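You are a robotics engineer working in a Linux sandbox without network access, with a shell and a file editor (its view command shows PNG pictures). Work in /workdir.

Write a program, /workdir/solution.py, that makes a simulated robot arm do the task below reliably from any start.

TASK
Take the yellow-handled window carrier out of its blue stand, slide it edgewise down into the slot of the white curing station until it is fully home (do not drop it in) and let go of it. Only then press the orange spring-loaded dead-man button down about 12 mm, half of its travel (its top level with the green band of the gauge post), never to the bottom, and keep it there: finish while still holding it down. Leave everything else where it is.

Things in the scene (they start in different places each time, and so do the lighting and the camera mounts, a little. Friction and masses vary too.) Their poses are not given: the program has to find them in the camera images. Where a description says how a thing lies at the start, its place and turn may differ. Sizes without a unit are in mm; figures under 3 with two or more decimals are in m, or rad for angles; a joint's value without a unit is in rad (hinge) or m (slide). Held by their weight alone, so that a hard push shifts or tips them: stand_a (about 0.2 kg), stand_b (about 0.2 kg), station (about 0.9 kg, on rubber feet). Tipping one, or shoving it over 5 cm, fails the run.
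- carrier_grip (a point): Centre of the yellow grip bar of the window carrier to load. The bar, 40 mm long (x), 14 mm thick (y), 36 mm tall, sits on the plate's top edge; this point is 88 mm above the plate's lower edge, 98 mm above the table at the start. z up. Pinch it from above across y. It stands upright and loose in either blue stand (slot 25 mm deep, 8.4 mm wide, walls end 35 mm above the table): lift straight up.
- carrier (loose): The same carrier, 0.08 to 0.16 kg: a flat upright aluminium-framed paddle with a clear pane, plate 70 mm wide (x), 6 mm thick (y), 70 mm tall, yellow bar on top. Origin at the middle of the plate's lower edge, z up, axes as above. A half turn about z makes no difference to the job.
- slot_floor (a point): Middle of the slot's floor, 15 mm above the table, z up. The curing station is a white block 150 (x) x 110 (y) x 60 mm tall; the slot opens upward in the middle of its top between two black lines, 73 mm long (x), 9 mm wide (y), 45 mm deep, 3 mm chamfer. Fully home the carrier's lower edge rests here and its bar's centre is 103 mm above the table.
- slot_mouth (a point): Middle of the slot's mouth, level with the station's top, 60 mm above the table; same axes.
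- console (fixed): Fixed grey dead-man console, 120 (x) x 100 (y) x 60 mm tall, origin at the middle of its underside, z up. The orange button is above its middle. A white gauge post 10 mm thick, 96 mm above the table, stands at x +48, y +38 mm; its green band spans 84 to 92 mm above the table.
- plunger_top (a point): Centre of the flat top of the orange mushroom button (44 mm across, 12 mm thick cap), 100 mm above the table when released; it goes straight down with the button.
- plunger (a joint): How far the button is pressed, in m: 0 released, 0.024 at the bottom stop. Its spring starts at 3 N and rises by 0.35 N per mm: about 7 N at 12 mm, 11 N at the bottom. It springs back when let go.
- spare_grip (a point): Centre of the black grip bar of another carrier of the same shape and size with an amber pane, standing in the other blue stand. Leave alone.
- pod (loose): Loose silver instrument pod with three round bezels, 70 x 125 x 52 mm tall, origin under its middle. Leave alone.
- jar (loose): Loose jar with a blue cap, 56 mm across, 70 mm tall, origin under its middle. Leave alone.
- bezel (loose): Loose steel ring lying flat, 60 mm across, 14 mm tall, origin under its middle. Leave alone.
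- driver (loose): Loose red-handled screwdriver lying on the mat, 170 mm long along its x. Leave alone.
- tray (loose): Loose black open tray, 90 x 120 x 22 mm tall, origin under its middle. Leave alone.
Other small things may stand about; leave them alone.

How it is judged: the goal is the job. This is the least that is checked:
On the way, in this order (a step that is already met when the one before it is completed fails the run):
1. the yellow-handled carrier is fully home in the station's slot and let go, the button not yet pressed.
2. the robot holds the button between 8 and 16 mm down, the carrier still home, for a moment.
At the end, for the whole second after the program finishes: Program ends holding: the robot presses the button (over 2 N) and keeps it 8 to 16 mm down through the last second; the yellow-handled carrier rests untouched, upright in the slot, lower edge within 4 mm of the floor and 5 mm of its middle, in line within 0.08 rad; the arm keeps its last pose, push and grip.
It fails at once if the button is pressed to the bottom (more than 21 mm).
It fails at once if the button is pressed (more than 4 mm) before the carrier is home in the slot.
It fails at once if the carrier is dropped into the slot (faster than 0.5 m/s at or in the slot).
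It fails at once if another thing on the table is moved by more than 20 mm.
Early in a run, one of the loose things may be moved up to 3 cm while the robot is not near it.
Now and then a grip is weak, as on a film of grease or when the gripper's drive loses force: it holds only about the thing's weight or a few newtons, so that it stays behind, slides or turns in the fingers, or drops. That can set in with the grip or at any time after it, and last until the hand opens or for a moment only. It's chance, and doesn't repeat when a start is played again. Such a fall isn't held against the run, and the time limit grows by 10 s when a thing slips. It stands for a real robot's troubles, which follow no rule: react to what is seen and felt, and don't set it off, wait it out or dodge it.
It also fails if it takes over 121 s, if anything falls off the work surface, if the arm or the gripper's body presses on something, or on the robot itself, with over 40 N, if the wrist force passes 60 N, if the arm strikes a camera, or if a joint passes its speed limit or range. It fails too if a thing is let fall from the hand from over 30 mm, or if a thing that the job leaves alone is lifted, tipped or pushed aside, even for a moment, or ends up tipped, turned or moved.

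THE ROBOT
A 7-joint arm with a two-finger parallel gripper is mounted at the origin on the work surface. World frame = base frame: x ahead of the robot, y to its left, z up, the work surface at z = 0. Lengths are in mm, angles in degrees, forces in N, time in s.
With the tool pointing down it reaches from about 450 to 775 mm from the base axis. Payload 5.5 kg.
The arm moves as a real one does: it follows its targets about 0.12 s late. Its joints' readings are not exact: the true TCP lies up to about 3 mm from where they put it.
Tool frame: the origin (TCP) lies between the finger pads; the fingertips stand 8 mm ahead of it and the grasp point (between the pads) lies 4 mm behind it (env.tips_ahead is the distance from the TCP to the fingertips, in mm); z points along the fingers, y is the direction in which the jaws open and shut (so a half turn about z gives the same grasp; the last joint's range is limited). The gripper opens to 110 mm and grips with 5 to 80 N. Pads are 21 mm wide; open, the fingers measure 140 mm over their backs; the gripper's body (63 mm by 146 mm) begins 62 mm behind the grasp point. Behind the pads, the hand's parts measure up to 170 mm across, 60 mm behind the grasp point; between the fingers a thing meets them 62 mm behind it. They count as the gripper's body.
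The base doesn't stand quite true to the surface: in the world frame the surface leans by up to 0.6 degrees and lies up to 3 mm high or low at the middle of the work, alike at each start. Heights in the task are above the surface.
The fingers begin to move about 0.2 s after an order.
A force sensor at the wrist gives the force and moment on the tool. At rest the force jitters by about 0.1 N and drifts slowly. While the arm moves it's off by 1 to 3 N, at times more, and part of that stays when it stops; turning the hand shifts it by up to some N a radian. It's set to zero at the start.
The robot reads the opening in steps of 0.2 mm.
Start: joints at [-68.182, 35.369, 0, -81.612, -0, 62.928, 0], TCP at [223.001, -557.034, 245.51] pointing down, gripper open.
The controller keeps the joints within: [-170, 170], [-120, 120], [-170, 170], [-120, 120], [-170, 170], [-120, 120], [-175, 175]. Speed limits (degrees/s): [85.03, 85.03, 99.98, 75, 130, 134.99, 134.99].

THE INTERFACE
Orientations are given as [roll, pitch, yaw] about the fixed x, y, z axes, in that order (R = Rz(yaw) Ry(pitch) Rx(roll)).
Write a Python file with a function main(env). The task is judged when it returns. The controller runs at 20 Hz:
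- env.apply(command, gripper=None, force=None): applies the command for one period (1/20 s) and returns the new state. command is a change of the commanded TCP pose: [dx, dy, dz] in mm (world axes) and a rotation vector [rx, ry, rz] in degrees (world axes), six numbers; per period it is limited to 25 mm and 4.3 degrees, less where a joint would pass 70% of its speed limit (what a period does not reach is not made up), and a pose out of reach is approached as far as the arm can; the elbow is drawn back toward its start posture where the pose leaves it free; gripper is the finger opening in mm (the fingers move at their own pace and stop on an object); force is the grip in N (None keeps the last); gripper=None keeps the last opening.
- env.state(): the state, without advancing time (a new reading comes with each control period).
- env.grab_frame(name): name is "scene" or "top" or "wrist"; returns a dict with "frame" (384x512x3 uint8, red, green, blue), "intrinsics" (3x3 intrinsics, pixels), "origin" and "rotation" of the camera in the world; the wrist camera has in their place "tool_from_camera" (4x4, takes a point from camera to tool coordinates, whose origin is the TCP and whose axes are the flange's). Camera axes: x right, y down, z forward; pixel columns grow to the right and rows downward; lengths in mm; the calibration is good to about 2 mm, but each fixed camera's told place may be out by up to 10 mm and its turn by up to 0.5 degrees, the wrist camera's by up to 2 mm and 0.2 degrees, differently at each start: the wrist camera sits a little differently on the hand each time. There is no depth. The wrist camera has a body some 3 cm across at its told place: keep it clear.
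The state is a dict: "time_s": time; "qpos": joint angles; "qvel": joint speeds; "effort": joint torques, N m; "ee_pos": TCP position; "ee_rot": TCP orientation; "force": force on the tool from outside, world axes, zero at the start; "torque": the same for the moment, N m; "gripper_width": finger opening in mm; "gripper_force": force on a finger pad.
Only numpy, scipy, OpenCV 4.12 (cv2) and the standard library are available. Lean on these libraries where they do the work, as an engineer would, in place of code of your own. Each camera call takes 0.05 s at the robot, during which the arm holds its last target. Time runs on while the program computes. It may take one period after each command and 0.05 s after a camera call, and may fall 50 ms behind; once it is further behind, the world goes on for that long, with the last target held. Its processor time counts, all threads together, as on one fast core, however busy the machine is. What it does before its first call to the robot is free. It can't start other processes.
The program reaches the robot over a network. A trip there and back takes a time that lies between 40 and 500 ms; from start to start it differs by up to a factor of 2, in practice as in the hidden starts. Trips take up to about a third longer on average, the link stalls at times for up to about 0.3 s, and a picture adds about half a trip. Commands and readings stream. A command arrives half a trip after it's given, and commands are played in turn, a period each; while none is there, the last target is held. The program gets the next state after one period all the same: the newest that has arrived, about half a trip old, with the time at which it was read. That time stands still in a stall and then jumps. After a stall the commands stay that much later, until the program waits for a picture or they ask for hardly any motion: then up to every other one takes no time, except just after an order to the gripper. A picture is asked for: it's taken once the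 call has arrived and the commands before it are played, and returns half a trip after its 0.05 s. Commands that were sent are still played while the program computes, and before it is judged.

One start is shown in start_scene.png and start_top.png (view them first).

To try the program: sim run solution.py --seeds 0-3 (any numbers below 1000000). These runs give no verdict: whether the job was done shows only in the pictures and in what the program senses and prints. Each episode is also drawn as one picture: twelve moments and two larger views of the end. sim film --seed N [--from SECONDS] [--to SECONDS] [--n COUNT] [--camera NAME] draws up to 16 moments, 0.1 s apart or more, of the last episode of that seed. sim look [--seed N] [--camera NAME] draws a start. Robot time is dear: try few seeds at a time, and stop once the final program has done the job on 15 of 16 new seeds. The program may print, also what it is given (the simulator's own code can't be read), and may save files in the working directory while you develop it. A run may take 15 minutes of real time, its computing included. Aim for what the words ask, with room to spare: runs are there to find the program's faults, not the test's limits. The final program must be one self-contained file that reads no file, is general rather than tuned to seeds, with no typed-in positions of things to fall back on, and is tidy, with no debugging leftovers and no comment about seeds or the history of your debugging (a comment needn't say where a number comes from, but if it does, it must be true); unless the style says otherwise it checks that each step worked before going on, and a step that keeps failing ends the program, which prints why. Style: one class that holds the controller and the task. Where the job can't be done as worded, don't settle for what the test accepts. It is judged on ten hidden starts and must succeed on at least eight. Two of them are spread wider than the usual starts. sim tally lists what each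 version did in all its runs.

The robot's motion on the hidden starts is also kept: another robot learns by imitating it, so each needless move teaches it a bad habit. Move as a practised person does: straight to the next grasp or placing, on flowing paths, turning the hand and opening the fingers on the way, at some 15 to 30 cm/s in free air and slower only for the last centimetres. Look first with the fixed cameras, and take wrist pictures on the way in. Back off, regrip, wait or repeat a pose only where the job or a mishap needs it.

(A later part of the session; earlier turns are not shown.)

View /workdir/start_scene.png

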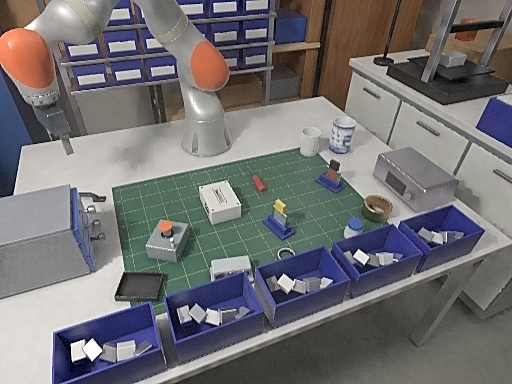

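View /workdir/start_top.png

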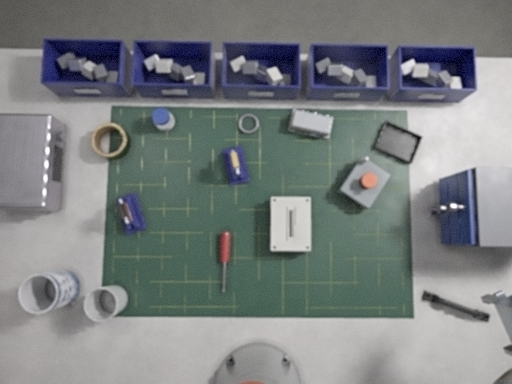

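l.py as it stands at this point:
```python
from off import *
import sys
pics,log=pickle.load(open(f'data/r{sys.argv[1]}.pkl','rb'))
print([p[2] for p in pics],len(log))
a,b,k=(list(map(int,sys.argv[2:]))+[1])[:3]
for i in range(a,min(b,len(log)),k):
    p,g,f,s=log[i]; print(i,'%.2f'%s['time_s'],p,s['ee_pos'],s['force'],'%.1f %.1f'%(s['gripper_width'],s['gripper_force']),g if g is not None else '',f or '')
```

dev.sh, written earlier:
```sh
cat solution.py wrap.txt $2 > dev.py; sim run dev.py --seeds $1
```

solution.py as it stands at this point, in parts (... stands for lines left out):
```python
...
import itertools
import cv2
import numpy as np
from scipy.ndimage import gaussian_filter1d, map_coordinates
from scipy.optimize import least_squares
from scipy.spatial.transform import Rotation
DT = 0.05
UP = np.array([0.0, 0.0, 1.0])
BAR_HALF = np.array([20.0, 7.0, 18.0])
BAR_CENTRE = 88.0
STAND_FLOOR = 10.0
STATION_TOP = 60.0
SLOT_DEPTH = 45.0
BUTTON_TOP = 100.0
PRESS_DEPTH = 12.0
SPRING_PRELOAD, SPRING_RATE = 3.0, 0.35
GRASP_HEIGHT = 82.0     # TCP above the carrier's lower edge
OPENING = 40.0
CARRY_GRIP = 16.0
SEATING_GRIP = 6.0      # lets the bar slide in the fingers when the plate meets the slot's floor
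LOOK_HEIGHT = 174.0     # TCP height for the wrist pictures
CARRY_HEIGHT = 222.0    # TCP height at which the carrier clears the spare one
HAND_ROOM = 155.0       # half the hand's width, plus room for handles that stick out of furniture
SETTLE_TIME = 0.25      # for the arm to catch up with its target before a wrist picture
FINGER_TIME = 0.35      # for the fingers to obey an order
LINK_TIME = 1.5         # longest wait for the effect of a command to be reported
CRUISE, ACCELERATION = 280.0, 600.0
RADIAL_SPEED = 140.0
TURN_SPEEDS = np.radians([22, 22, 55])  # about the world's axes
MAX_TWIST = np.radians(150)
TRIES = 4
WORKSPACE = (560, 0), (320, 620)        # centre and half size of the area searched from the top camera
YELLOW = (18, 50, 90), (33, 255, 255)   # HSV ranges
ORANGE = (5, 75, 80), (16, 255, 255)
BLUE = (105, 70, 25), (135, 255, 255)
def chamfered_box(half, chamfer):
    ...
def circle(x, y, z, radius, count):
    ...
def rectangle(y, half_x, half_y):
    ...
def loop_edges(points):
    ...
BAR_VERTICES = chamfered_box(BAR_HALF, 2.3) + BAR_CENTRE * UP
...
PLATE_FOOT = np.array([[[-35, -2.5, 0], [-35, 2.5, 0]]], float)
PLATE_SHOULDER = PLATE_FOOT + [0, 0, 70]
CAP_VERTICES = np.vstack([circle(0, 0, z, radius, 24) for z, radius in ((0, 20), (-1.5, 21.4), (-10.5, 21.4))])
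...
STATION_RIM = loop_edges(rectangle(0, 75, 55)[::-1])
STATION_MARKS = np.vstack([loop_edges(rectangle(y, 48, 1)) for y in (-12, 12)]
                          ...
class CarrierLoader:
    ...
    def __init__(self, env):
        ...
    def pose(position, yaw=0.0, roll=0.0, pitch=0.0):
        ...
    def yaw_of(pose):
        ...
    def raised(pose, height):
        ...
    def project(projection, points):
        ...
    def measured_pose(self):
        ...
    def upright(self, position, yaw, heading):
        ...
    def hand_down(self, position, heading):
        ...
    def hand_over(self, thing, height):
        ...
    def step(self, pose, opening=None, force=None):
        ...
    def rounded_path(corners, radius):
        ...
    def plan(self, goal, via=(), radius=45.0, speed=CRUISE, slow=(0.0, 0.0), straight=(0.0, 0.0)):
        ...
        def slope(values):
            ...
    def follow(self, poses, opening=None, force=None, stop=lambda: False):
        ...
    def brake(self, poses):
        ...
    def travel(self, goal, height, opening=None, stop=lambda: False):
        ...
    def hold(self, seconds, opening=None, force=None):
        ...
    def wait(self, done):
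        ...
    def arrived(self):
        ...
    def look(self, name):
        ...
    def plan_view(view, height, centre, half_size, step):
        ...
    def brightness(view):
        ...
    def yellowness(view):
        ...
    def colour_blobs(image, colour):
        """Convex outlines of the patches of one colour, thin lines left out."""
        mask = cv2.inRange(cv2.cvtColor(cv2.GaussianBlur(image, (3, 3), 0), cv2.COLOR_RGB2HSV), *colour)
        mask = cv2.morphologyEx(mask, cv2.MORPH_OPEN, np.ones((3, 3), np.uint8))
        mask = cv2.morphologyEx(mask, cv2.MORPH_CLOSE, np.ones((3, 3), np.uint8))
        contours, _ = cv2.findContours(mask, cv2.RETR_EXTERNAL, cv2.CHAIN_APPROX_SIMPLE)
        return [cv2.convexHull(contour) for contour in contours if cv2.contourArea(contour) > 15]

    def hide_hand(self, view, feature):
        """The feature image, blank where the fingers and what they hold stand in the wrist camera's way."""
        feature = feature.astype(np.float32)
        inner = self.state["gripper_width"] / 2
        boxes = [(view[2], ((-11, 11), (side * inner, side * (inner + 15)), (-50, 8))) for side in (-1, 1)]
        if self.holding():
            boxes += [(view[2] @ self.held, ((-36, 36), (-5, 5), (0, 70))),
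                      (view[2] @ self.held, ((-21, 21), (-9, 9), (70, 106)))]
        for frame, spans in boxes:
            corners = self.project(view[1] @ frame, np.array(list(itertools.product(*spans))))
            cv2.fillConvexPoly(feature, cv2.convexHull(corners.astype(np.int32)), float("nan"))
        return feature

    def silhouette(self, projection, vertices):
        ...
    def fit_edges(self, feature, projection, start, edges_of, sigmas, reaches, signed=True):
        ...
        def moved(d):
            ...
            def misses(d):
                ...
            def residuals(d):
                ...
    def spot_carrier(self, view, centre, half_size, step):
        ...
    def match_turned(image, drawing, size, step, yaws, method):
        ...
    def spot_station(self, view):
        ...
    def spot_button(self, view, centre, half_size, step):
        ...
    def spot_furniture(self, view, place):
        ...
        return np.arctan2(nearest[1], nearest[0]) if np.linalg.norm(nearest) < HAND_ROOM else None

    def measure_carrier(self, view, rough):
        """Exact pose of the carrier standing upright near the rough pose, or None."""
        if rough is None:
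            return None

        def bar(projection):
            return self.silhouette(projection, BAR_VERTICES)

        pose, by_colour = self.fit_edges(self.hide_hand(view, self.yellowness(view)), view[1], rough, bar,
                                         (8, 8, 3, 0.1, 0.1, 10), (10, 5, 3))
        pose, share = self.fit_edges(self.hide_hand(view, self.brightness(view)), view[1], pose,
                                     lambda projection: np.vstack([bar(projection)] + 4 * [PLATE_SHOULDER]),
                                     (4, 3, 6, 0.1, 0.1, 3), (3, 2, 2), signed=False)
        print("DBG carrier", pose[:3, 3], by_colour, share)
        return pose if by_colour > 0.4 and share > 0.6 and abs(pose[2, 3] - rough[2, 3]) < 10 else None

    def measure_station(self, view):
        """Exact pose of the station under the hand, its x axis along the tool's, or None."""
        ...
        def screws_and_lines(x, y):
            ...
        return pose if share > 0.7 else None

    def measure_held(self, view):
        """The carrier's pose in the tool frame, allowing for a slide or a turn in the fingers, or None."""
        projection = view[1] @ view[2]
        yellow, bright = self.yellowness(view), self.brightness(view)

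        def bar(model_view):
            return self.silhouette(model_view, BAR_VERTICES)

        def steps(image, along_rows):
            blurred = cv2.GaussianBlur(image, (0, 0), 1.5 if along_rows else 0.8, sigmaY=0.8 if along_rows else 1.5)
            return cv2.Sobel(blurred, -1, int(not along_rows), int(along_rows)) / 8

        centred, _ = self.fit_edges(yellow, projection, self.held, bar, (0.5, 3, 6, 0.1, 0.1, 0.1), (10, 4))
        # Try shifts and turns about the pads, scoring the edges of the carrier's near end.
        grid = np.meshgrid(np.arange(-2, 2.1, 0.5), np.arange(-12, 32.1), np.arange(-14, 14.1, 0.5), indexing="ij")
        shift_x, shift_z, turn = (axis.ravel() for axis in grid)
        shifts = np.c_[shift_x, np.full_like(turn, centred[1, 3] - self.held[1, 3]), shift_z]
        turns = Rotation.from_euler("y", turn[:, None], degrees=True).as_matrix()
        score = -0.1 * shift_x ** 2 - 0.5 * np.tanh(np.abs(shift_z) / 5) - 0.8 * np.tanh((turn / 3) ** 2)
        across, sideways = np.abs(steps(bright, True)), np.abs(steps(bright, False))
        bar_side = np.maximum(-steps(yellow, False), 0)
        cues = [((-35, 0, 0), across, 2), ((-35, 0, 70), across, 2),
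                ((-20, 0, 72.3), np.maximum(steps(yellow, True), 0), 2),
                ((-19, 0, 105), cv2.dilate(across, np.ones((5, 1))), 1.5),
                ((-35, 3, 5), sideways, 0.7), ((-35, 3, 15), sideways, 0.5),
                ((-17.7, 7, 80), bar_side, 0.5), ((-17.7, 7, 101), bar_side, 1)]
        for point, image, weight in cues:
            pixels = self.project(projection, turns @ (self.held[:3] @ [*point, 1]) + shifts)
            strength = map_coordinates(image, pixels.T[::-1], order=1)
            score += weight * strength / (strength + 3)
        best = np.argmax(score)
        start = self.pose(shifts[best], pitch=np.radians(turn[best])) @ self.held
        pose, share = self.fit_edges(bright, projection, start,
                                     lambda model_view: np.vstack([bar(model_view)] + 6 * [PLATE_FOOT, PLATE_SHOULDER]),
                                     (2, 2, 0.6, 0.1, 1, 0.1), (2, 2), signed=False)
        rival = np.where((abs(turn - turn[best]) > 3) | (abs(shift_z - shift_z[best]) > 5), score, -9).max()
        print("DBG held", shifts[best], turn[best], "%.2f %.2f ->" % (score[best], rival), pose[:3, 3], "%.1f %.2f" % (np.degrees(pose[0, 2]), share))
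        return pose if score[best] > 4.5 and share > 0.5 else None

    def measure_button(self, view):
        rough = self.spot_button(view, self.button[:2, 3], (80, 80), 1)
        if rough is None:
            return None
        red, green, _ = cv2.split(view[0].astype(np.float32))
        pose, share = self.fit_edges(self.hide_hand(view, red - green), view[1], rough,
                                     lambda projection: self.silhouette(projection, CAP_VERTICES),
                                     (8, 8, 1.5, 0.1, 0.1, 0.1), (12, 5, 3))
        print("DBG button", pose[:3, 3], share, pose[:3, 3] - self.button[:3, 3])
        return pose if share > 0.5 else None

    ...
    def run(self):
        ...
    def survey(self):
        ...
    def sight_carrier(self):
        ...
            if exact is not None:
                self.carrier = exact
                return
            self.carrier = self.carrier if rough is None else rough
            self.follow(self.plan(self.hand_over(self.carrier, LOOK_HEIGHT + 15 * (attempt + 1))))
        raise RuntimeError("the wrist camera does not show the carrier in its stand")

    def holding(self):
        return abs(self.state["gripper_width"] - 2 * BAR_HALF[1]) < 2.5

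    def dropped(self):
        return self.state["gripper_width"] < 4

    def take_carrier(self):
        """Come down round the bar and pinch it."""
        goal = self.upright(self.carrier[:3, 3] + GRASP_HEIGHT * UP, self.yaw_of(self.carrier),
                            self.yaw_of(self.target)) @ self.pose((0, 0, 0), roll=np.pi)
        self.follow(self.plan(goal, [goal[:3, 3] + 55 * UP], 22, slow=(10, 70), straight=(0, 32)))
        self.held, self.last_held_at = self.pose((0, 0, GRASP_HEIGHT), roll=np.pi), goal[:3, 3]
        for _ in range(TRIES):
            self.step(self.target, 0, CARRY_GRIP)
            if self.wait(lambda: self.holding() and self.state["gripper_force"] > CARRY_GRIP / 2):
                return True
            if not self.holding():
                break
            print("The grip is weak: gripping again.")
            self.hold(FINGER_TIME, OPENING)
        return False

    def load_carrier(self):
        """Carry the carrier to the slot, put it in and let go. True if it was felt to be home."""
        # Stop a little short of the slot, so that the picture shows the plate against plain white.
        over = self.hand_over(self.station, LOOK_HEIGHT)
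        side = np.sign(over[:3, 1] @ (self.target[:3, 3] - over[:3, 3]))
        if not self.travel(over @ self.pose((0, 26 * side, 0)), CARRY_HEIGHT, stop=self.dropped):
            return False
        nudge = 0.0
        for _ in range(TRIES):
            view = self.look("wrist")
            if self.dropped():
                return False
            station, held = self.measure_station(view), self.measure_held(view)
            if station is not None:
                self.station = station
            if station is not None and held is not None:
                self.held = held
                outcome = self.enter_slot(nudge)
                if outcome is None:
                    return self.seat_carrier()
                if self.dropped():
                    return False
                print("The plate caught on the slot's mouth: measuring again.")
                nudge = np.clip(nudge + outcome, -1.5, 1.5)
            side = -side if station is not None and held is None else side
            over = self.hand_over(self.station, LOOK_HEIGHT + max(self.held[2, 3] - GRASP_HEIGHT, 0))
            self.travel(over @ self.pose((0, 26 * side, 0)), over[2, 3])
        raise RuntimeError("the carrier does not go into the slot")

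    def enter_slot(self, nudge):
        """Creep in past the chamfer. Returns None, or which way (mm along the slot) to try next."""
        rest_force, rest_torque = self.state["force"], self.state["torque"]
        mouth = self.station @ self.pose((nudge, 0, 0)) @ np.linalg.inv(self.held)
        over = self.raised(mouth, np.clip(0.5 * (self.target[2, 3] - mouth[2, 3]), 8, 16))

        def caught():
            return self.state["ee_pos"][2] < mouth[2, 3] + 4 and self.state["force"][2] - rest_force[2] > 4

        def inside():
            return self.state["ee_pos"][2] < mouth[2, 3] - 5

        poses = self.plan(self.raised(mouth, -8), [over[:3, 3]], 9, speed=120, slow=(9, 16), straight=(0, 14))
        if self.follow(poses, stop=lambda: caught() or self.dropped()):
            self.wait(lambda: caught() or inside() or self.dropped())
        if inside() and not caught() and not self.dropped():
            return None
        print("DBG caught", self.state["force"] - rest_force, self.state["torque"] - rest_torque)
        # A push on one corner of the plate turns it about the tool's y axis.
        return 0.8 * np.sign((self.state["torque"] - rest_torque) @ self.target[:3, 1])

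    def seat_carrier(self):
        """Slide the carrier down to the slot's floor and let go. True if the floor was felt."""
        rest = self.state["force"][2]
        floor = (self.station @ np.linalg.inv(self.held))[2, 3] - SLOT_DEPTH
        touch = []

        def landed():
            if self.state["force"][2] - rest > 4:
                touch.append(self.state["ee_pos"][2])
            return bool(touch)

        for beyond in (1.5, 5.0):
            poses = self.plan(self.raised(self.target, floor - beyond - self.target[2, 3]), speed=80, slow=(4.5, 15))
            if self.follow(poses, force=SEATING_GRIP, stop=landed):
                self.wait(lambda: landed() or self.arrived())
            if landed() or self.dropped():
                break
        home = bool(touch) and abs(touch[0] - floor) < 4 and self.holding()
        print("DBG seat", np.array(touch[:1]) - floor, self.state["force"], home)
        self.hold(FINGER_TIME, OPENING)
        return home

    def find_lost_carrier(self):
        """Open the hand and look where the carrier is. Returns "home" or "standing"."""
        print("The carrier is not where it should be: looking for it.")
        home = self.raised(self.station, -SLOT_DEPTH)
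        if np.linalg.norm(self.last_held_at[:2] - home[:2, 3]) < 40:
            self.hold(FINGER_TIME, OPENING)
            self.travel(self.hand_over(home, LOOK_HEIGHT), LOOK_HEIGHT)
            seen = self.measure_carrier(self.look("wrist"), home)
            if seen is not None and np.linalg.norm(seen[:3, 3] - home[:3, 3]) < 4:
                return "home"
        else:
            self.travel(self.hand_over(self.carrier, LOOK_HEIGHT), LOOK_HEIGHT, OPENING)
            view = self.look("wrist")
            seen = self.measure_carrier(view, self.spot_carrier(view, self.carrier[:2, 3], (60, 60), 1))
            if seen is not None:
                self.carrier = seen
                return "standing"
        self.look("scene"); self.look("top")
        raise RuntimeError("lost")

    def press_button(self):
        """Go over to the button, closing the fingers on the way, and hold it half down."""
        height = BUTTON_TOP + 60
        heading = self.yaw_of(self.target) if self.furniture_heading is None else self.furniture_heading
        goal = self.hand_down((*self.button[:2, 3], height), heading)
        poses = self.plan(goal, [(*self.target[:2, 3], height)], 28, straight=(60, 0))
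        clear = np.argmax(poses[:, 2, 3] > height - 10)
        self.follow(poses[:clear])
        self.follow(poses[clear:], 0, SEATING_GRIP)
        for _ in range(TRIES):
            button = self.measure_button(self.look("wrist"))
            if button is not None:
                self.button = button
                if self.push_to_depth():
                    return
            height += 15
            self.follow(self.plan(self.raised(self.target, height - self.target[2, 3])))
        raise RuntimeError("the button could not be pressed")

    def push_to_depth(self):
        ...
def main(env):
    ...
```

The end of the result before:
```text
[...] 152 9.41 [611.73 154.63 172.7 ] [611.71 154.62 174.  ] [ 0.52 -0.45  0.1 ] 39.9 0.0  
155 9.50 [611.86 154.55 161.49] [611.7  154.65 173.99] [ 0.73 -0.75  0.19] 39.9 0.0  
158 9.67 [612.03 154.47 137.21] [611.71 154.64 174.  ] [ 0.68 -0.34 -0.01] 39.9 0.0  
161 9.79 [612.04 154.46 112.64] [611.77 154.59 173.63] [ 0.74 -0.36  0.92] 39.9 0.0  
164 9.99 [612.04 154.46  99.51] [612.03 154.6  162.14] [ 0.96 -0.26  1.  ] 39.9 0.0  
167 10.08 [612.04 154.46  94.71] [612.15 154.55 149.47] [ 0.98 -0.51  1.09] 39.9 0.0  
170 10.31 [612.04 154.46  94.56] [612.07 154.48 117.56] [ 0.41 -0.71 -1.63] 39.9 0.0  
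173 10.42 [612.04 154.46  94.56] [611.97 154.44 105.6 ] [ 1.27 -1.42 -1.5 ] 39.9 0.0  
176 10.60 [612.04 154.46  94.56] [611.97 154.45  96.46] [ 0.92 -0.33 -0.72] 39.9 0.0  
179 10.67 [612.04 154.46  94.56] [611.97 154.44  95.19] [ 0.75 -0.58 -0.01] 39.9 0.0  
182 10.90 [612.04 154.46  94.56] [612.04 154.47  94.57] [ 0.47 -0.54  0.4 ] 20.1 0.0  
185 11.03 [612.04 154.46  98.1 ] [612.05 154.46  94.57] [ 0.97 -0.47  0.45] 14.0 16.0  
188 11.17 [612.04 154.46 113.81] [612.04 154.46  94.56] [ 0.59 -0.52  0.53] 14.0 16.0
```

```bash
cd /workdir; python3 l.py 14 178 228; echo; python3 l.py 15 214 233; sim film --seed 108 --from 12.2 --to 14 --n 12 --camera wrist
```

```text
[0, 81, 172, 261, 322] 377
178 11.15 [ 443.77 -167.9   164.61] [ 461.44 -145.56  173.96] [-0.68 -0.41 -1.24] 14.0 16.0  
179 11.22 [ 440.08 -172.21  162.72] [ 461.44 -145.56  173.96] [-0.57 -0.4  -1.17] 14.0 16.0  
180 11.27 [ 436.53 -176.25  160.84] [ 461.44 -145.57  173.96] [-0.64 -0.46 -1.28] 14.0 16.0  
181 11.32 [ 433.68 -179.44  157.7 ] [ 461.44 -145.57  173.97] [-0.74 -0.19 -1.07] 14.0 16.0  
182 11.38 [ 432.22 -181.04  153.3 ] [ 461.39 -145.65  173.92] [-0.33 -0.26 -1.29] 14.0 16.0  
183 11.42 [ 431.94 -181.35  149.03] [ 461.11 -145.99  173.76] [-0.02  0.5  -1.1 ] 14.0 16.0  
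184 11.47 [ 431.94 -181.35  145.81] [ 460.29 -147.12  173.31] [ 0.14  0.67 -0.39] 14.0 16.0  
185 11.52 [ 431.94 -181.35  143.88] [ 458.8  -149.03  172.49] [-0.    0.54 -0.86] 14.0 16.0  
186 11.53 [ 431.94 -181.35  142.76] [ 458.14 -149.87  172.13] [ 0.36  0.64 -0.91] 14.0 16.0  
187 11.54 [ 431.94 -181.35  141.93] [ 457.81 -150.34  171.95] [ 0.67  0.64 -1.09] 14.0 16.0  
188 11.59 [ 431.94 -181.35  141.13] [ 455.35 -153.6   170.63] [ 0.24  0.19 -0.69] 14.0 16.0  
189 11.64 [ 431.94 -181.35  140.33] [ 452.32 -157.46  169.02] [ 0.26  0.34 -1.39] 14.0 16.0  
190 11.75 [ 431.94 -181.35  139.53] [ 444.79 -166.65  165.09] [ 0.14  0.38 -0.75] 14.0 16.0  
191 11.78 [ 431.94 -181.35  138.73] [ 442.39 -169.5   163.85] [-0.32  0.09 -1.3 ] 14.0 16.0  
192 11.82 [ 431.94 -181.35  137.93] [ 440.05 -172.25  162.53] [ 0.29 -0.12 -0.44] 14.0 16.0  
193 11.87 [ 431.94 -181.35  137.13] [ 436.86 -175.95  160.06] [-1.2  -0.92  0.36] 14.0 16.0  
194 11.97 [ 431.94 -181.35  136.45] [ 432.89 -180.4   152.29] [-0.95 -1.17 -1.2 ] 14.0 16.0  
195 12.03 [ 431.94 -181.35  135.91] [ 432.32 -181.    148.81] [-1.14 -0.52 -2.  ] 14.0 16.0  
196 12.04 [ 431.94 -181.35  135.54] [ 432.19 -181.08  147.79] [-1.12 -0.19 -2.24] 14.0 16.0  
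197 12.09 [ 431.94 -181.35  135.33] [ 431.96 -181.22  145.35] [-1.43 -0.24 -2.16] 14.0 16.0  
198 12.14 [ 431.94 -181.35  135.24] [ 431.89 -181.28  143.7 ] [-0.57 -0.02 -1.68] 14.0 16.0  
199 12.22 [ 431.94 -181.35  135.24] [ 431.88 -181.32  142.02] [-0.83 -0.25 -1.36] 14.0 16.0  
200 12.27 [ 431.94 -181.35  135.24] [ 431.9  -181.32  141.13] [-0.64 -0.5  -1.41] 14.0 16.0  
201 12.29 [ 431.94 -181.35  135.24] [ 431.9  -181.33  140.71] [-0.77 -0.48 -1.08] 14.0 16.0  
202 12.34 [ 431.94 -181.35  135.24] [ 431.91 -181.32  139.89] [-0.39 -0.01 -1.53] 14.0 16.0  
203 12.39 [ 431.94 -181.35  135.24] [ 431.91 -181.33  139.07] [-0.5  -0.14 -1.31] 14.0 16.0  
204 12.47 [ 431.94 -181.35  135.24] [ 431.91 -181.33  137.75] [-0.79 -0.42 -1.59] 14.0 16.0  
205 12.53 [ 431.94 -181.35  133.94] [ 431.91 -181.33  137.02] [-0.5  -0.44 -1.06] 14.0 16.0  6.0
206 12.57 [ 431.94 -181.35  131.72] [ 431.9  -181.33  136.4 ] [-0.63 -0.23 -1.25] 14.0 16.0  
207 12.62 [ 431.94 -181.35  128.46] [ 431.89 -181.33  135.91] [-0.68 -0.17 -1.38] 14.0 16.0  
208 12.66 [ 431.94 -181.35  124.58] [ 431.89 -181.34  135.66] [-0.65 -0.5  -1.33] 14.0 16.0  
209 12.71 [ 431.94 -181.35  120.58] [ 431.9  -181.32  135.42] [-0.51 -0.08 -1.42] 14.0 16.0  
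210 12.76 [ 431.94 -181.35  116.58] [ 431.9  -181.33  135.29] [-0.88 -0.36 -1.42] 14.0 16.0  
211 12.77 [ 431.94 -181.35  112.58] [ 431.89 -181.33  135.28] [-0.58 -0.19 -1.16] 14.0 16.0  
212 12.82 [ 431.94 -181.35  108.62] [ 431.9  -181.33  135.23] [-0.55 -0.38 -1.2 ] 14.0 16.0  
213 12.86 [ 431.94 -181.35  105.09] [ 431.91 -181.33  135.22] [-0.72 -0.27 -1.31] 14.0 16.0  
214 12.86 [ 431.94 -181.35  102.48] [ 431.91 -181.33  135.22] [-0.72 -0.27 -1.31] 14.0 16.0  
215 13.03 [ 431.94 -181.35  100.91] [ 431.97 -181.36  134.38] [-0.36 -0.85 -0.52] 14.0 6.0  
216 13.07 [ 431.94 -181.35  100.  ] [ 432.   -181.37  132.83] [-0.74 -0.18 -0.64] 14.0 6.0  
217 13.12 [ 431.94 -181.35   99.25] [ 432.01 -181.38  130.38] [-0.28 -0.36 -0.59] 14.0 6.0  
218 13.17 [ 431.94 -181.35   98.51] [ 431.98 -181.37  127.98] [-0.28 -0.39 -1.74] 14.0 6.0  
219 13.22 [ 431.94 -181.35   97.89] [ 431.85 -181.3   125.99] [-1.19 -0.32 -1.81] 14.0 6.0  
220 13.27 [ 431.94 -181.35   97.39] [ 431.92 -181.34  124.28] [-0.22 -0.83 -0.49] 14.0 6.0  
221 13.32 [ 431.94 -181.35   97.05] [ 431.99 -181.38  121.53] [-0.78 -0.41 -0.06] 14.0 6.0  
222 13.37 [ 431.94 -181.35   96.83] [ 432.   -181.36  118.07] [-0.68 -0.36 -1.23] 14.0 6.0  
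223 13.43 [ 431.94 -181.35   96.74] [ 431.95 -181.34  113.6 ] [-0.76 -0.07 -0.72] 14.0 6.0  
224 13.47 [ 431.94 -181.35   96.74] [ 431.93 -181.35  109.85] [-0.38 -0.67 -2.01] 14.0 6.0  
225 13.53 [ 431.94 -181.35   96.74] [ 431.94 -181.34  106.53] [-1.07 -0.29 10.89] 14.0 6.0  
226 13.57 [ 431.94 -181.35   96.74] [ 432.06 -181.4   103.98] [-1.45  0.36 10.43] 14.0 6.0 40.0 
227 13.62 [ 431.94 -181.35   96.74] [ 432.1  -181.43  102.12] [-0.68  0.36 10.61] 14.0 6.0  

[0, 88, 176, 285] 328
214 12.90 [614.21 -66.6  110.63] [614.18 -66.62 137.22] [ 0.79  1.27 -0.96] 14.0 16.0  
215 12.91 [614.21 -66.6  107.1 ] [614.18 -66.62 137.22] [ 0.8   1.42 -1.04] 14.0 16.0  
216 12.96 [614.21 -66.6  104.49] [614.18 -66.62 137.22] [ 0.96  1.31 -0.92] 14.0 16.0  
217 13.01 [614.21 -66.6  102.93] [614.18 -66.61 137.22] [ 0.97  1.3  -1.01] 14.0 16.0  
218 13.07 [614.21 -66.6  102.01] [614.2 -66.6 137.1] [ 1.12  1.39 -0.33] 14.0 6.0  
219 13.12 [614.21 -66.6  101.26] [614.24 -66.61 136.41] [ 0.76  1.37 -0.26] 14.0 6.0  
220 13.19 [614.21 -66.6  100.52] [614.28 -66.61 134.16] [0.8  1.73 0.21] 14.0 6.0  
221 13.24 [614.21 -66.6   99.9 ] [614.28 -66.61 131.44] [0.79 1.26 0.64] 14.0 6.0  
222 13.28 [614.21 -66.6   99.4 ] [614.28 -66.61 128.63] [ 0.55  1.85 -1.  ] 14.0 6.0  
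223 13.32 [614.21 -66.6   99.06] [614.24 -66.6  125.54] [ 0.71  1.63 -0.4 ] 14.0 6.0  
224 13.38 [614.21 -66.6   98.84] [614.23 -66.61 121.67] [ 0.96  1.47 -0.74] 14.0 6.0  
225 13.46 [614.21 -66.6   98.75] [614.21 -66.6  115.08] [ 0.78  1.23 -1.59] 14.0 6.0  
226 13.51 [614.21 -66.6   98.75] [614.18 -66.58 111.29] [ 1.1   1.27 -1.39] 14.0 6.0  
227 13.55 [614.21 -66.6   98.75] [614.16 -66.59 108.47] [ 0.34  1.47 -2.1 ] 14.0 6.0  
228 13.60 [614.21 -66.6   98.75] [614.11 -66.58 105.75] [ 0.84  1.94 -2.09] 14.0 6.0  
229 13.65 [614.21 -66.6   98.75] [614.1  -66.58 103.85] [ 0.83  1.32 -1.31] 14.0 6.0  
230 13.68 [614.21 -66.6   98.75] [614.1  -66.59 102.96] [-0.9   1.13  8.31] 14.0 6.0  
231 13.73 [614.21 -66.6   98.75] [614.26 -66.6  102.17] [-0.84  1.55 11.74] 14.0 6.0 40.0 
232 13.78 [614.21 -66.6   98.75] [614.37 -66.61 101.43] [-0.45  1.56 11.46] 14.0 6.0  
picture: /workdir/pics/part_0_108.png
```

View /workdir/pics/part_0_108.png

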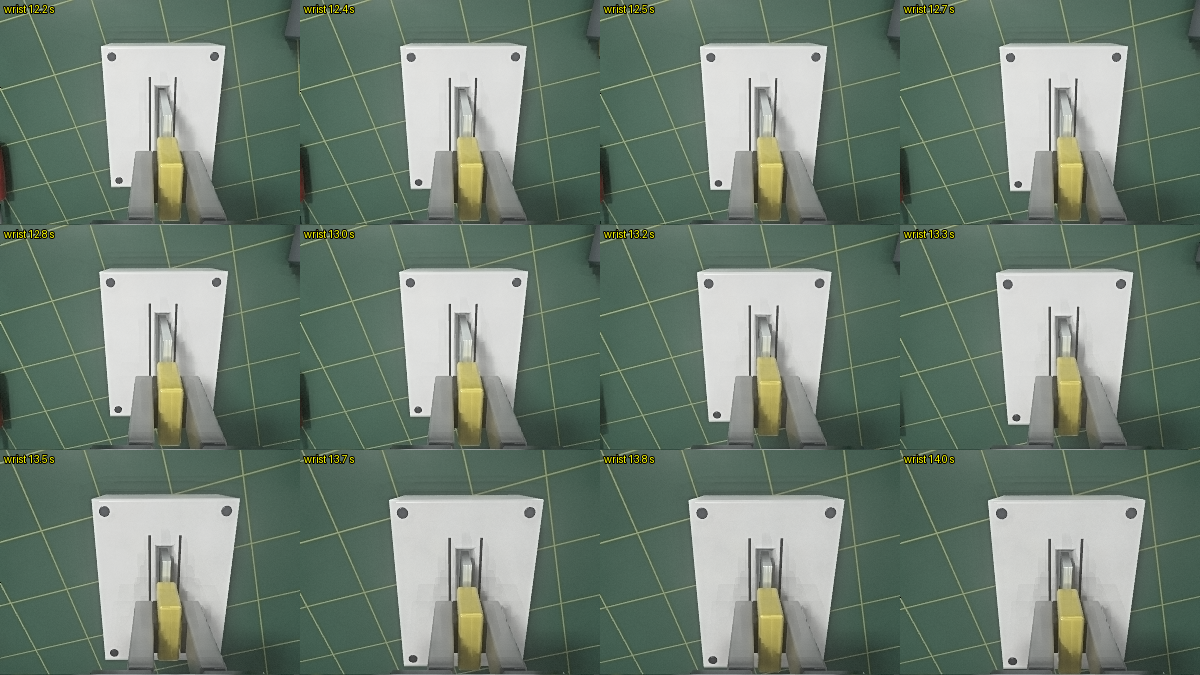

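```bash
cd /workdir; python3 - <<'E'
s=open('solution.py').read()
import re
s=re.sub(r"CARRY_GRIP = .*\nSEATING_GRIP = .*\n","PINCH = 12.0            # just under the bar's thickness, so that emptied fingers stay apart\nGRIP = 11.0             # light enough for the bar to slide in the fingers when the plate meets something\n",s)
s=s.replace("def hide_hand(self, view, feature):","def hide_hand(self, view, feature):")
s=s.replace('''        def bar(projection):
            return self.silhouette(projection, BAR_VERTICES)

        pose, by_colour = self.fit_edges(self.hide_hand(view, self.yellowness(view)), view[1], rough, bar,
                                         (8, 8, 3, 0.1, 0.1, 10), (10, 5, 3))
        pose, share = self.fit_edges(self.hide_hand(view, self.brightness(view)), view[1], pose,
                                     lambda projection: np.vstack([bar(projection)] + 4 * [PLATE_SHOULDER]),
''','''        def bar(model_view):
            return self.silhouette(model_view, BAR_VERTICES)

        yellow, bright = self.yellowness(view), self.brightness(view)
        if not self.holding():
            yellow, bright = self.hide_hand(view, yellow), self.hide_hand(view, bright)
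        pose, by_colour = self.fit_edges(yellow, view[1], rough, bar, (8, 8, 3, 0.1, 0.1, 10), (10, 5, 3))
        pose, share = self.fit_edges(bright, view[1], pose,
                                     lambda model_view: np.vstack([bar(model_view)] + 4 * [PLATE_SHOULDER]),
''')
s=s.replace("np.arange(-14, 14.1, 0.5)","np.arange(-18, 18.1, 0.5)")
s=s.replace('''        red, green, _ = cv2.split''','''        rough[2, 3] = self.station[2, 3] - STATION_TOP + BUTTON_TOP
        red, green, _ = cv2.split''')
a=s.index('    def holding('); b=s.index('    def press_button(')
s=s[:a]+'''    def holding(self):
        return abs(self.state["gripper_width"] - 2 * BAR_HALF[1]) < 1

    def dropped(self):
        return not self.holding()

    def take_carrier(self):
        """Come down round the bar and pinch it. True if the grip is firm."""
        goal = self.upright(self.carrier[:3, 3] + GRASP_HEIGHT * UP, self.yaw_of(self.carrier),
                            self.yaw_of(self.target)) @ self.pose((0, 0, 0), roll=np.pi)
        self.follow(self.plan(goal, [goal[:3, 3] + 55 * UP], 22, slow=(10, 70), straight=(0, 32)))
        self.held, self.last_held_at = self.pose((0, 0, GRASP_HEIGHT), roll=np.pi), goal[:3, 3]
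        for _ in range(TRIES):
            self.step(self.target, PINCH, GRIP)
            if not self.wait(lambda: self.holding() and self.state["gripper_force"] > 1):
                return False
            self.hold(3 * DT)
            if self.state["gripper_force"] > 0.8 * GRIP:
                return True
            print("The grip is weak: gripping again.")
            self.step(self.target, OPENING)
            self.wait(self.dropped)
        return False

    def load_carrier(self):
        """Carry the carrier to the slot, put it home and let go. False if it was lost on the way."""
        # Stop a little short of the slot, so that the picture shows the plate against plain white.
        over = self.hand_over(self.station, LOOK_HEIGHT)
        side = np.sign(over[:3, 1] @ (self.target[:3, 3] - over[:3, 3]))
        height, nudge = CARRY_HEIGHT, 0.0
        for _ in range(TRIES + 1):
            if not self.travel(over @ self.pose((0, 26 * side, 0)), height, stop=self.dropped):
                return False
            view = self.look("wrist")
            if self.dropped():
                return False
            station, held = self.measure_station(view), self.measure_held(view)
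            if station is not None:
                self.station = station
            if station is None or held is None:
                print("The picture at the slot is unclear: looking from the other side.")
                side = -side
            else:
                self.held = held
                shove = self.enter_slot(nudge)
                if shove is None and self.seat_carrier():
                    self.hold(FINGER_TIME, OPENING)
                    return True
                if self.dropped():
                    return False
                print("The plate caught in the slot: measuring again.")
                nudge = np.clip(nudge + (shove or 0.0), -1.4, 1.4)
            height = LOOK_HEIGHT + max(self.held[2, 3] - GRASP_HEIGHT, 0)
            over = self.hand_over(self.station, height)
            clear = height - 16 - self.target[2, 3]
            if clear > 0 and not self.follow(self.plan(self.raised(self.target, clear), speed=120), stop=self.dropped):
                return False
        raise RuntimeError("the carrier does not go into the slot")

    def enter_slot(self, nudge):
        """Creep in past the chamfer. Returns None once in, else how far along the slot to aim next."""
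        rest_force, rest_torque = self.state["force"], self.state["torque"]
        mouth = self.station @ self.pose((nudge, 0, 0)) @ np.linalg.inv(self.held)
        over = self.raised(mouth, np.clip(0.5 * (self.target[2, 3] - mouth[2, 3]), 8, 16))

        def caught():
            return self.state["ee_pos"][2] < mouth[2, 3] + 4 and self.state["force"][2] - rest_force[2] > 3

        def decided():
            return caught() or self.dropped() or self.state["ee_pos"][2] < mouth[2, 3] - 4.5

        poses = self.plan(self.raised(mouth, -12), [over[:3, 3]], 9, speed=120, slow=(13, 13), straight=(0, 18))
        if self.follow(poses, stop=decided):
            self.wait(decided)
        if decided() and not caught() and not self.dropped():
            return None
        print("DBG caught", self.state["force"] - rest_force, self.state["torque"] - rest_torque)
        # A push on one corner of the plate turns it about the tool's y axis: aim away from that corner.
        return 0.7 * np.sign((self.state["torque"] - rest_torque) @ self.target[:3, 1])

    def seat_carrier(self):
        """Slide the carrier down to the slot's floor. True if it is felt, or else seen, to be home."""
        rest = self.state["force"][2]
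        floor = (self.station @ np.linalg.inv(self.held))[2, 3] - SLOT_DEPTH

        def stopped():
            return self.state["force"][2] - rest > 4 or self.dropped()

        for beyond in (2.0, 5.0):
            poses = self.plan(self.raised(self.target, floor - beyond - self.target[2, 3]), speed=80, slow=(5, 15))
            if self.follow(poses, stop=stopped):
                self.wait(lambda: stopped() or self.arrived())
            if stopped():
                break
        print("DBG seat", self.state["ee_pos"][2] - floor, self.state["force"])
        if self.dropped():
            return False
        return (stopped() and abs(self.state["ee_pos"][2] - floor) < 3) or self.seen_home()

    def seen_home(self):
        home = self.raised(self.station, -SLOT_DEPTH)
        seen = self.measure_carrier(self.look("wrist"), home)
        return seen is not None and np.linalg.norm(seen[:3, 3] - home[:3, 3]) < 5

    def find_lost_carrier(self):
        """Open the hand and look where the carrier is. Returns "home" or "standing"."""
        print("The carrier has slipped from the fingers: looking for it.")
        if np.linalg.norm(self.last_held_at[:2] - self.station[:2, 3]) < 20:
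            self.travel(self.hand_over(self.station, LOOK_HEIGHT), LOOK_HEIGHT, OPENING)
            if self.seen_home():
                return "home"
        else:
            self.travel(self.hand_over(self.carrier, LOOK_HEIGHT), LOOK_HEIGHT, OPENING)
            view = self.look("wrist")
            seen = self.measure_carrier(view, self.spot_carrier(view, self.carrier[:2, 3], (60, 60), 1))
            if seen is not None:
                self.carrier = seen
                return "standing"
        self.look("scene"); self.look("top")
        raise RuntimeError("lost")

'''+s[b:]
s=s.replace("self.follow(poses[clear:], 0, SEATING_GRIP)","self.follow(poses[clear:], 0)")
open('solution.py','w').write(s)
E
sh dev.sh 17-24 | grep -v drawn
```

```text
seed 17: ran (26.3 s, 0.12 s of it while the program computed)
  peaks (forces smoothed over 0.04 s; joint_speed as a share of its limit): {'wrist_N': 20.87, 'joint_speed': 0.31}
  printed:
    DBG carrier [644.39  75.23  13.43] 0.684931506849315 0.9080459770114943
    The carrier has slipped from the fingers: looking for it.
    DBG carrier [644.69  76.47  13.68] 0.9041095890410958 0.9069767441860465
    DBG station [ 546.4  -251.32   64.45] 1.0 [  3.4  -19.43   4.45] [-0.15  0.1 ]
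    DBG held [0.   1.21 0.  ] -0.5 7.17 5.87 -> [-0.6   1.14 82.13] 0.5 0.76
    DBG seat -0.4581828893551574 [-3.97  0.5  20.44]
    DBG button [ 389.02 -383.6   103.78] 0.9393939393939394 [ 1.02 -4.71  3.78]
    DBG press -1.7041453441937193 7.062364173979492
    Done: the carrier is home and the button is held half down.
    saved 28
seed 18: ran (22.97 s, 0.14 s of it while the program computed)
  peaks (forces smoothed over 0.04 s; joint_speed as a share of its limit): {'wrist_N': 19.78, 'joint_speed': 0.32}
  printed:
    DBG carrier [573.57 326.75  11.87] 0.7123287671232876 0.8
    DBG station [552.55 -45.96  64.13] 1.0 [ 5.57 27.19  4.13] [-0.15  0.07]
    DBG held [0.5  0.29 0.  ] -1.0 7.48 6.86 -> [-0.84  0.3  82.26] 1.1 0.81
    DBG seat -1.047143182682717 [-1.87 -0.9   9.45]
    DBG button [ 503.1  -308.91  104.01] 0.9117647058823529 [ 1.11 -7.77  4.01]
    DBG press -2.097014734129388 6.904263297607077
    Done: the carrier is home and the button is held half down.
    saved 26
seed 19: ran (3.63 s, 0.06 s of it while the program computed)
  peaks (forces smoothed over 0.04 s; joint_speed as a share of its limit): {'wrist_N': 0.03, 'joint_speed': 0.0}
  printed:
    Stopped: the top camera does not show the button
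    saved 25
seed 20: ran (25.62 s, 0.12 s of it while the program computed)
  peaks (forces smoothed over 0.04 s; joint_speed as a share of its limit): {'wrist_N': 23.24, 'joint_speed': 0.35}
  printed:
    DBG carrier [522.58 296.61  11.98] 0.8493150684931506 0.8823529411764706
    The carrier has slipped from the fingers: looking for it.
    DBG carrier [522.56 297.25  11.91] 0.7534246575342466 0.9647058823529412
    DBG station [ 482.   -119.64   63.  ] 1.0 [ -2.45 -21.9    3.  ] [-0.13  0.08]
    DBG held [0.  0.6 0. ] 0.0 7.32 6.39 -> [-0.38  0.74 82.22] 0.3 0.77
    DBG seat -0.17022449247961902 [-6.65 -2.98 22.07]
    DBG button [ 502.22 -324.39  102.95] 0.6166666666666667 [-3.23  1.35  2.95]
    DBG press -0.05752295769167404 6.703392199773458
    Done: the carrier is home and the button is held half down.
    saved 31
seed 21: ran (21.72 s, 0.11 s of it while the program computed)
  peaks (forces smoothed over 0.04 s; joint_speed as a share of its limit): {'wrist_N': 25.1, 'joint_speed': 0.44}
  printed:
    DBG carrier [676.4  185.83  12.76] 0.918918918918919 0.9651162790697675
    DBG station [ 539.7  -122.14   63.16] 1.0 [ 20.38 -21.87   3.16] [-0.19  0.1 ]
    DBG held [0.   0.77 1.  ] -0.5 7.94 6.73 -> [-0.6   0.69 83.06] 0.6 0.81
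    DBG seat -1.1580546383512882 [-3.2   0.52 10.62]
    DBG button [ 470.01 -239.51  102.9 ] 1.0 [5.7  1.76 2.9 ]
    DBG press -0.6983285713709932 7.046061106223133
    Done: the carrier is home and the button is held half down.
    saved 27
seed 22: ran (21.94 s, 0.14 s of it while the program computed)
  peaks (forces smoothed over 0.04 s; joint_speed as a share of its limit): {'wrist_N': 20.7, 'joint_speed': 0.31}
  printed:
    DBG carrier [553.91 374.09  10.8 ] 0.684931506849315 0.9882352941176471
    DBG station [ 586.77 -155.6    63.15] 1.0 [20.57 -7.13  3.15] [-0.25  0.02]
    DBG held [0.5  0.67 1.  ] -0.5 7.48 6.22 -> [-0.25  0.48 83.16] 0.7 0.76
    DBG seat -0.9464163551403004 [-1.37 -0.29  5.16]
    DBG button [ 414.38 -333.76  102.39] 1.0 [ 6.17 -0.29  2.39]
    DBG press -0.23430608610679826 6.543930009221077
    Done: the carrier is home and the button is held half down.
    saved 29
seed 23: ran (21.05 s, 0.12 s of it while the program computed)
  peaks (forces smoothed over 0.04 s; joint_speed as a share of its limit): {'wrist_N': 23.68, 'joint_speed': 0.34}
  printed:
    DBG carrier [636.37  40.12  14.1 ] 0.9041095890410958 0.9883720930232558
    DBG station [ 580.97 -112.42   64.58] 0.9927536231884058 [ 13.02 -22.12   4.58] [-0.16  0.13]
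    DBG held [0.   0.53 0.  ] -0.5 6.58 5.53 -> [-0.58  0.73 82.04] 0.4 0.72
    DBG seat -0.2838626072088033 [-6.83  2.28 21.96]
    DBG button [ 615.15 -250.4   104.65] 1.0 [ 6.2  -2.1   4.65]
    DBG press -1.2926763838613056 6.968485202216568
    Done: the carrier is home and the button is held half down.
    saved 30
seed 24: ran (22.31 s, 0.12 s of it while the program computed)
  peaks (forces smoothed over 0.04 s; joint_speed as a share of its limit): {'wrist_N': 24.89, 'joint_speed': 0.39}
  printed:
    DBG carrier [444.68 383.9    9.9 ] 1.0 0.8255813953488372
    DBG station [ 445.59 -177.83   61.15] 1.0 [-10.24 -34.19   1.15] [-0.18  0.06]
    DBG held [-0.5   2.37 -1.  ] 0.0 7.62 7.14 -> [-0.83  2.44 81.28] 0.5 0.77
    DBG seat 0.8612099065062182 [-4.37 -0.94 23.07]
    DBG button [ 531.67 -371.24  101.87] 1.0 [-1.16 -7.59  1.87]
    DBG press 1.584394055471833 6.576686460976427
    Done: the carrier is home and the button is held half down.
    saved 32
8 run
```

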